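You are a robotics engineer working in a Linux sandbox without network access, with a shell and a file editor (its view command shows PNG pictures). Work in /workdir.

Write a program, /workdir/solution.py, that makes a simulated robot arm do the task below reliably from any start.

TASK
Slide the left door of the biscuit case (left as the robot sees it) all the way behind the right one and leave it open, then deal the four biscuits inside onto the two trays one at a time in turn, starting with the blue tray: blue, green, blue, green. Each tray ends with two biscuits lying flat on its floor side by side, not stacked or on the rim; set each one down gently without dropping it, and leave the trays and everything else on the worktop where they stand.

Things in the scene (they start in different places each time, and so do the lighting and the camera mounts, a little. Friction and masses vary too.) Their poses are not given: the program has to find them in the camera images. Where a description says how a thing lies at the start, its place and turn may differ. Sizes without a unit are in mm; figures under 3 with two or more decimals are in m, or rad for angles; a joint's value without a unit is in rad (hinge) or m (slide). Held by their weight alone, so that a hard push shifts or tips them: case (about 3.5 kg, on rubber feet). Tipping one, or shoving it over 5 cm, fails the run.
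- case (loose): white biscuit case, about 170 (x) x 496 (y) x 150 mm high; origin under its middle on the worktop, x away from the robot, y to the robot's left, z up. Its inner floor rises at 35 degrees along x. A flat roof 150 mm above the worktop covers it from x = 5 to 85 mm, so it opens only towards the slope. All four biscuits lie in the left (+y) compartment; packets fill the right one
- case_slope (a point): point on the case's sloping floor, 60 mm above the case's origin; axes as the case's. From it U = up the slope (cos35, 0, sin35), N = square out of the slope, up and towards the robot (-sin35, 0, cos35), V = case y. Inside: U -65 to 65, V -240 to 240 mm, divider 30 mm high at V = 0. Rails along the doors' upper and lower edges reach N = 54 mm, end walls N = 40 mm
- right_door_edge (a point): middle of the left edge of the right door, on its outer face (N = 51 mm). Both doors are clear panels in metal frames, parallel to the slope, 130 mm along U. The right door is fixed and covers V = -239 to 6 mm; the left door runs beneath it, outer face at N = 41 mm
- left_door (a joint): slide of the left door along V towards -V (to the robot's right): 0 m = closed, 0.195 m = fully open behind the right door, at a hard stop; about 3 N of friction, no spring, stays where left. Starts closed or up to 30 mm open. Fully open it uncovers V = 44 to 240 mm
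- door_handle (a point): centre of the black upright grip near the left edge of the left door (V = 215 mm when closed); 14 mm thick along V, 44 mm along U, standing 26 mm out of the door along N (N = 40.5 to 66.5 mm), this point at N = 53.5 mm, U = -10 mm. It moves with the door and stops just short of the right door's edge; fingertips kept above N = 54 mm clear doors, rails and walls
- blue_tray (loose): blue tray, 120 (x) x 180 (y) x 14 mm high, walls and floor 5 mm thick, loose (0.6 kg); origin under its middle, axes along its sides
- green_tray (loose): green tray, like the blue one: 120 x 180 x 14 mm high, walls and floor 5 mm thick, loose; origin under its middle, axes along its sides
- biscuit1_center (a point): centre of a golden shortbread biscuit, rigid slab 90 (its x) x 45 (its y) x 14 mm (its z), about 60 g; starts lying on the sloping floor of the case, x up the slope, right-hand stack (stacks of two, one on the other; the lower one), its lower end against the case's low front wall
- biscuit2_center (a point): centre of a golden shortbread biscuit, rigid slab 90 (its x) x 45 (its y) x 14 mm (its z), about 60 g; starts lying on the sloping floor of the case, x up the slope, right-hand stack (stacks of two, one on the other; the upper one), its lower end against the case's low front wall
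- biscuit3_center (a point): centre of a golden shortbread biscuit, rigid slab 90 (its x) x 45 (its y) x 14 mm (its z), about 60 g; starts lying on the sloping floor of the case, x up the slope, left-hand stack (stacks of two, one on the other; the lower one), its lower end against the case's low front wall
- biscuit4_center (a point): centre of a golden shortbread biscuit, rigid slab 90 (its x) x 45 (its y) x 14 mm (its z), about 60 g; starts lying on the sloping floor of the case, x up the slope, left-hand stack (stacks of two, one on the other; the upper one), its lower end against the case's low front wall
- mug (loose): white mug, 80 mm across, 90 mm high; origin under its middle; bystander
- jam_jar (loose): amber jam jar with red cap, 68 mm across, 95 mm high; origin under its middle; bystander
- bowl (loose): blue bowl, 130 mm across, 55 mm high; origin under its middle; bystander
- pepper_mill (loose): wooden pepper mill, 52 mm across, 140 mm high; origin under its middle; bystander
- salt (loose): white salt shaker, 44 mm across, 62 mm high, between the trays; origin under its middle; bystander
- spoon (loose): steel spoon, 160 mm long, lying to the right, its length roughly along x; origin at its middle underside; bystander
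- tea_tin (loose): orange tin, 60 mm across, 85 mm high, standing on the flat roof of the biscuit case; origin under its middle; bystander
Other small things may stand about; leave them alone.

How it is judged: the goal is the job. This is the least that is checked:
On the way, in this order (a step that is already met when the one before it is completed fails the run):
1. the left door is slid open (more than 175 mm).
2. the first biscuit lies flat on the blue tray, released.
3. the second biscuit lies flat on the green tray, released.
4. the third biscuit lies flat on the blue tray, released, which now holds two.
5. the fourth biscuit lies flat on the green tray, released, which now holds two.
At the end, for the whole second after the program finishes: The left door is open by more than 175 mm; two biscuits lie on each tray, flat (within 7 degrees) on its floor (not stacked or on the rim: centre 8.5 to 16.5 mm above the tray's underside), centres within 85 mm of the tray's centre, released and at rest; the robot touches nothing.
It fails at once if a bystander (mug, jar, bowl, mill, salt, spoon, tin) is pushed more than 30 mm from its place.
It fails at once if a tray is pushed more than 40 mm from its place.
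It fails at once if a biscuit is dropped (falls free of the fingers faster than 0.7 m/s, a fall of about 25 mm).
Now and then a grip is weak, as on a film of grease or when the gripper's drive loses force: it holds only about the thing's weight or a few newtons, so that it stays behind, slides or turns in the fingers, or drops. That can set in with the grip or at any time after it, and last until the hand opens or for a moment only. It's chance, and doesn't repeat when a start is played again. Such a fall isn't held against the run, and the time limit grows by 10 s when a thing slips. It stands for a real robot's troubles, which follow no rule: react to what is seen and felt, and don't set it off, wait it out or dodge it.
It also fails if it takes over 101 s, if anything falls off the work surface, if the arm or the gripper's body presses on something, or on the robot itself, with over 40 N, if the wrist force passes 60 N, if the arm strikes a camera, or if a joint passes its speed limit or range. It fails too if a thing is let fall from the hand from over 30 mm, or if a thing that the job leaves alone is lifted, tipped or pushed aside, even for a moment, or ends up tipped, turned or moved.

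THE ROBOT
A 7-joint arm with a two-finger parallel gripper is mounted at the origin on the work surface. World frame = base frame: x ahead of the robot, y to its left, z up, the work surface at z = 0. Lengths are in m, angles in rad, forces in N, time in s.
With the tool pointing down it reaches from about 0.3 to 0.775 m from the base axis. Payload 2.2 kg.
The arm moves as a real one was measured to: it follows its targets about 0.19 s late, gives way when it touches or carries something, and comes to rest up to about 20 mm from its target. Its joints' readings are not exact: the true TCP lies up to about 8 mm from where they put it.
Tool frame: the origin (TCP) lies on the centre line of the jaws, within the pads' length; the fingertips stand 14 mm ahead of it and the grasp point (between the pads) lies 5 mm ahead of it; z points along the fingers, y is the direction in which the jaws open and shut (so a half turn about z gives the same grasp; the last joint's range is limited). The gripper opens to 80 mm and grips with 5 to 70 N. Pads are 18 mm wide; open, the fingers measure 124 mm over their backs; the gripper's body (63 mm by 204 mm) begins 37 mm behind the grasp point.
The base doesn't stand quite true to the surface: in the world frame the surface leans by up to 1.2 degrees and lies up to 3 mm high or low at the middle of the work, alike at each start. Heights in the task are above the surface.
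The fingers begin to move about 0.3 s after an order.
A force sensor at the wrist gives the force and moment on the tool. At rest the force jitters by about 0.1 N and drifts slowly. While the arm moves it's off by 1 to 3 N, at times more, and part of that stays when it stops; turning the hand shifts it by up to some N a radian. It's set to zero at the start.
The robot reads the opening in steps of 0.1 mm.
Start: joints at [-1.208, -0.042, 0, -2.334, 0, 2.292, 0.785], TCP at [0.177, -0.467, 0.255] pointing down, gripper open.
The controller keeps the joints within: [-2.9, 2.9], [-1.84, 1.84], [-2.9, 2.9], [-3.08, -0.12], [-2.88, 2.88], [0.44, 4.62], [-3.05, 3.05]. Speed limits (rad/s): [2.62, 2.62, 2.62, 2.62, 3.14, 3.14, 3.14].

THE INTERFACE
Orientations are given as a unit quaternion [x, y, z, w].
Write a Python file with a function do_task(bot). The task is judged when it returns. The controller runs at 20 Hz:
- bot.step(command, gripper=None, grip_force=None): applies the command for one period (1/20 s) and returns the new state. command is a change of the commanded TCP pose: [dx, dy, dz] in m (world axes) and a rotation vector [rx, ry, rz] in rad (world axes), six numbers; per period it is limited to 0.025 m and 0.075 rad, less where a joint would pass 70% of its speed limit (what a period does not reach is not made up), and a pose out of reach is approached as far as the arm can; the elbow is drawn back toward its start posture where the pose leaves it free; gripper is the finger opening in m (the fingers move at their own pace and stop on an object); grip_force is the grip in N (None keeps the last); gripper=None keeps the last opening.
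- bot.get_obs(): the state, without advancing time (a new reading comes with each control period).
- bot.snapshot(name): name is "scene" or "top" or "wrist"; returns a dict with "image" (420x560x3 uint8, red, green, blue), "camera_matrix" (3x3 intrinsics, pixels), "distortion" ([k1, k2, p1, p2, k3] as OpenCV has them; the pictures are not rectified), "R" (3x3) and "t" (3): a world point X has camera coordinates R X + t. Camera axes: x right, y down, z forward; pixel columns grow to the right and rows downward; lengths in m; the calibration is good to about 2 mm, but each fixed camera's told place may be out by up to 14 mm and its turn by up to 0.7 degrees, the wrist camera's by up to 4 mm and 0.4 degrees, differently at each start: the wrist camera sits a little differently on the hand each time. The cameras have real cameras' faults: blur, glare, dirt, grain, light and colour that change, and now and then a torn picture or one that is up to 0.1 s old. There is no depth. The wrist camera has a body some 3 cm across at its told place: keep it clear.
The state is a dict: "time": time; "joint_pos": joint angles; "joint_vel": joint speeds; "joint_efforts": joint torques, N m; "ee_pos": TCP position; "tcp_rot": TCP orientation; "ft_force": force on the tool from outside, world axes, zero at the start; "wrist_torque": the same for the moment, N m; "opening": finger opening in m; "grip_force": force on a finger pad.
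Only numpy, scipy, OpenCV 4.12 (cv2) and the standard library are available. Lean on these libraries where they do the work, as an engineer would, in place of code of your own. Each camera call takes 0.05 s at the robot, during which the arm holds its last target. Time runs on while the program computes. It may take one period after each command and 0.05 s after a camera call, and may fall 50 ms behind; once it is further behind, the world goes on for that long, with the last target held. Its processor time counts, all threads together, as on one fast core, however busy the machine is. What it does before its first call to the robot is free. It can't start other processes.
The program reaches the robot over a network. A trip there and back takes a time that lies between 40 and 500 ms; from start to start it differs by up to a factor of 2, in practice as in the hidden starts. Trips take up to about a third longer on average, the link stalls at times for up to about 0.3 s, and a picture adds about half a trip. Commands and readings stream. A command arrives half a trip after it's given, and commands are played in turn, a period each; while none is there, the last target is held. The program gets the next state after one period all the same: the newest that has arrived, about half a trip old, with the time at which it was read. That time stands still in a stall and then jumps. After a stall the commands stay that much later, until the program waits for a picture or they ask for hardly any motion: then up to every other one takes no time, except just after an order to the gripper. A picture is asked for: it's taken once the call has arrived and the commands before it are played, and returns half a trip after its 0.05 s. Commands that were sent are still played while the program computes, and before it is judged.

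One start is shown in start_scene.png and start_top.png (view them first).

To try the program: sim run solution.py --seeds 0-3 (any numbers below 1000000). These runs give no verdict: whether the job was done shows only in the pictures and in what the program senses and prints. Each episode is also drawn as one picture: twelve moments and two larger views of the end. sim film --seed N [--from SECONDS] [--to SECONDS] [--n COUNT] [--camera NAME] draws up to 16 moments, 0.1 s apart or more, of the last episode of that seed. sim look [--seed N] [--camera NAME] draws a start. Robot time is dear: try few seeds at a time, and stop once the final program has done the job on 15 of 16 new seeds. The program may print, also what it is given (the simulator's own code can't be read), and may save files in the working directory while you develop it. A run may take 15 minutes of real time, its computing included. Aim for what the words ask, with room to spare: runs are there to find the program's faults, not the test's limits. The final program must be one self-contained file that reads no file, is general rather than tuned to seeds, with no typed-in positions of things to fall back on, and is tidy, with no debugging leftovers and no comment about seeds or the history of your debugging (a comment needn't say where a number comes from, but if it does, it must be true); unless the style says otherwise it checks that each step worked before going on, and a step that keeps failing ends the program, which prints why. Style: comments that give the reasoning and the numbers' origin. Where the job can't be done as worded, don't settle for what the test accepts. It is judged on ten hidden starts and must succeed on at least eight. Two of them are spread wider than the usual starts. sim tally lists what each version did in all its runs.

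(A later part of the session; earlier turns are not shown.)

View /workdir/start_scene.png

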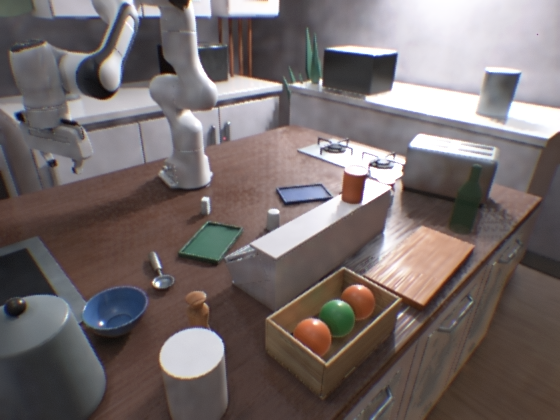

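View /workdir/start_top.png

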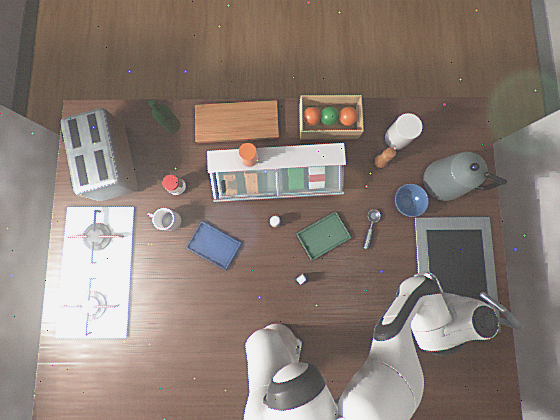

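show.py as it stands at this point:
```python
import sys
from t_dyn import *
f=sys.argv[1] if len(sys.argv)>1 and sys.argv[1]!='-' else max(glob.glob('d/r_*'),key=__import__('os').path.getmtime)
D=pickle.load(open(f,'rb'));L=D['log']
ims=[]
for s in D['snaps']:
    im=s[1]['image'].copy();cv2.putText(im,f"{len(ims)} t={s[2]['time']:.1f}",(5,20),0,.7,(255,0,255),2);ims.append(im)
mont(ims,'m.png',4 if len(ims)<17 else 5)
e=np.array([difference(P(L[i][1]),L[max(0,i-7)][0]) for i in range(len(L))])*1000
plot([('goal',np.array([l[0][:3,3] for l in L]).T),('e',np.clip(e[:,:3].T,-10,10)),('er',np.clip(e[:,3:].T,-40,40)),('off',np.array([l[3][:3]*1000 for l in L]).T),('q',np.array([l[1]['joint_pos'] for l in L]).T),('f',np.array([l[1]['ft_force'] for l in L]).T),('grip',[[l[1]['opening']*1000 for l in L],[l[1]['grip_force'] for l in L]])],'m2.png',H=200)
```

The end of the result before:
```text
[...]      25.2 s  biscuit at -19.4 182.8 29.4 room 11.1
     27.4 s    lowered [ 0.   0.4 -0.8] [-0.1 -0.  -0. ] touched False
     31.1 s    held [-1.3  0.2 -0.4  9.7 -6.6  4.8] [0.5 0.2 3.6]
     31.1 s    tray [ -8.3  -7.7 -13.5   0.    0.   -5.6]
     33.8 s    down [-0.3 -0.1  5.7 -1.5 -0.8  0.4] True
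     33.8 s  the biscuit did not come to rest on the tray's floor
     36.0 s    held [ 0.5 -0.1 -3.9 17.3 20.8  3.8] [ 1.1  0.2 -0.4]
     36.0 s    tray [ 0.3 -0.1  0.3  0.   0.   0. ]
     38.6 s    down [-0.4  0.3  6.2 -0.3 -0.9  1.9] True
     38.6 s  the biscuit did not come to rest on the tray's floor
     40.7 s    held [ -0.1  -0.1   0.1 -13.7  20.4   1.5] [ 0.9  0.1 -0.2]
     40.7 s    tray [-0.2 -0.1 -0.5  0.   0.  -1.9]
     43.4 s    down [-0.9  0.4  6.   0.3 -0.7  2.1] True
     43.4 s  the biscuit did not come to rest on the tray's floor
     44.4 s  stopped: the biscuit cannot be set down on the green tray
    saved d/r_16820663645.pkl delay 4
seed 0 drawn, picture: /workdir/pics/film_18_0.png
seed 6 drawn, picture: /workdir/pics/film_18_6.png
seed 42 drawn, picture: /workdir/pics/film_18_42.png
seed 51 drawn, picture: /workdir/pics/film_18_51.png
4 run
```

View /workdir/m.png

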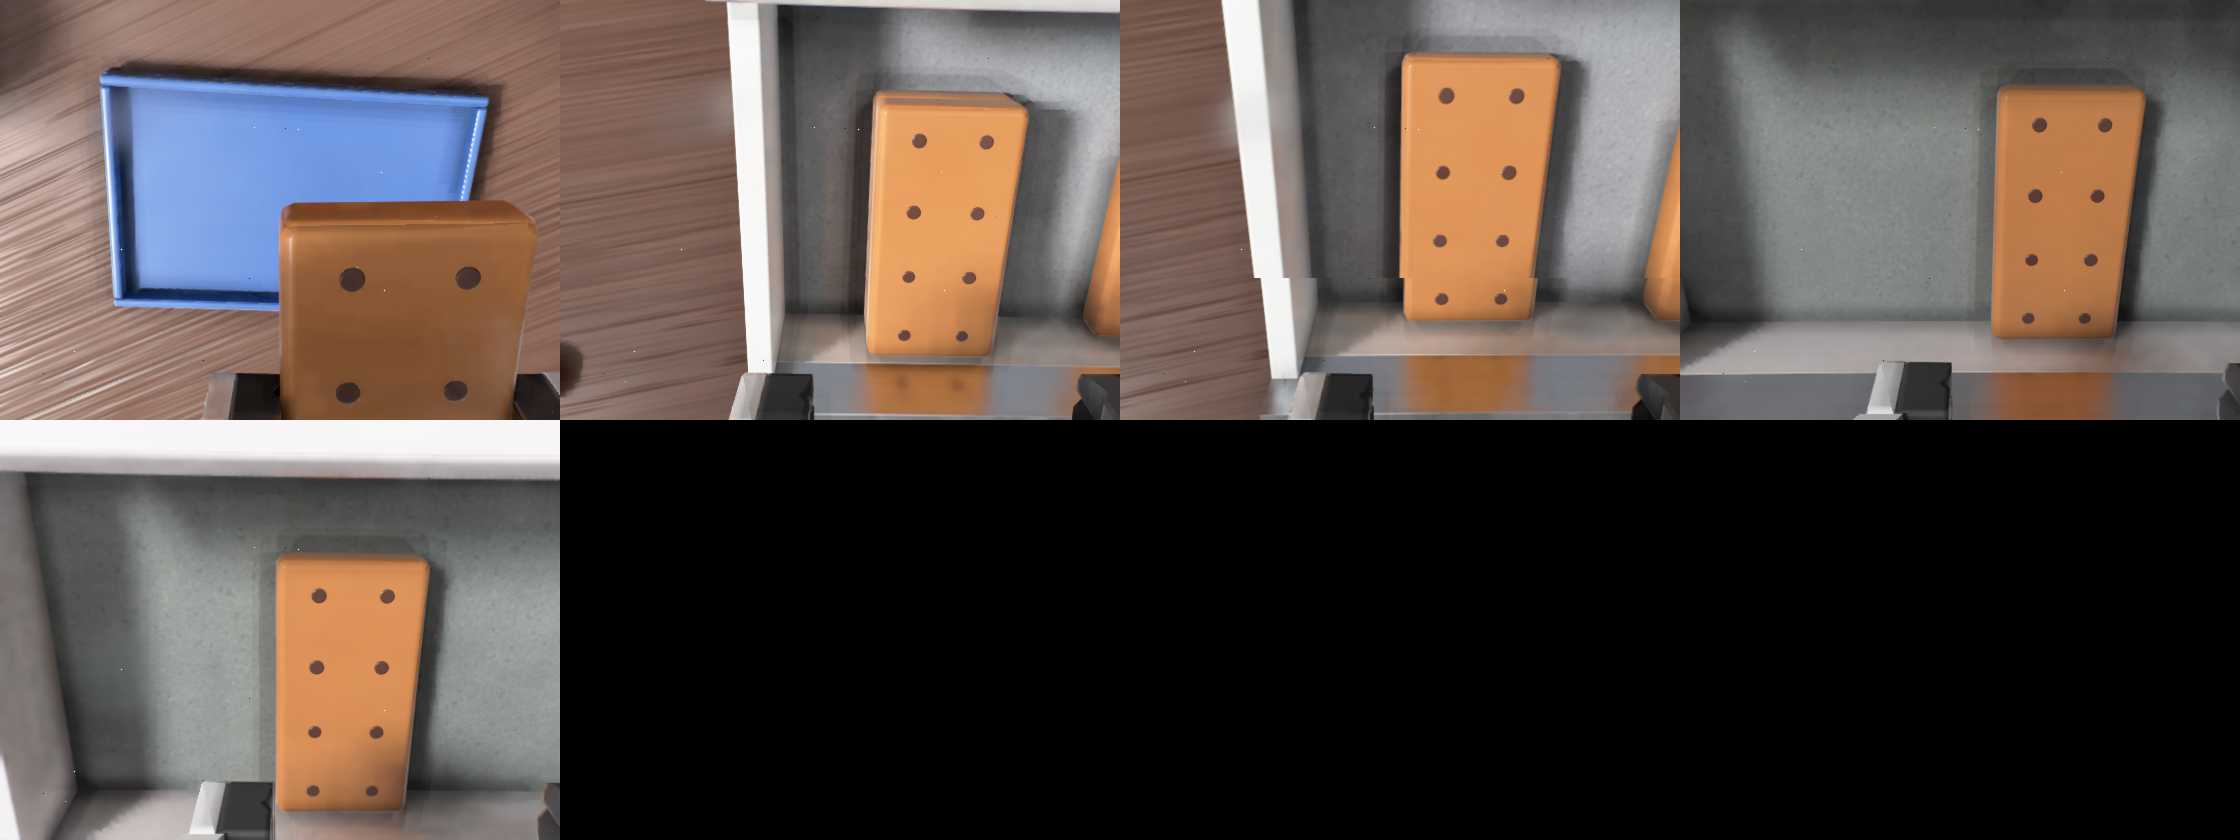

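```bash
cd /workdir; python3 show.py d/r_16820663645.pkl; cp m.png m3.png; python3 show.py d/r_16867373034.pkl
```

View /workdir/m3.png

View /workdir/m.png

View /workdir/m2.png

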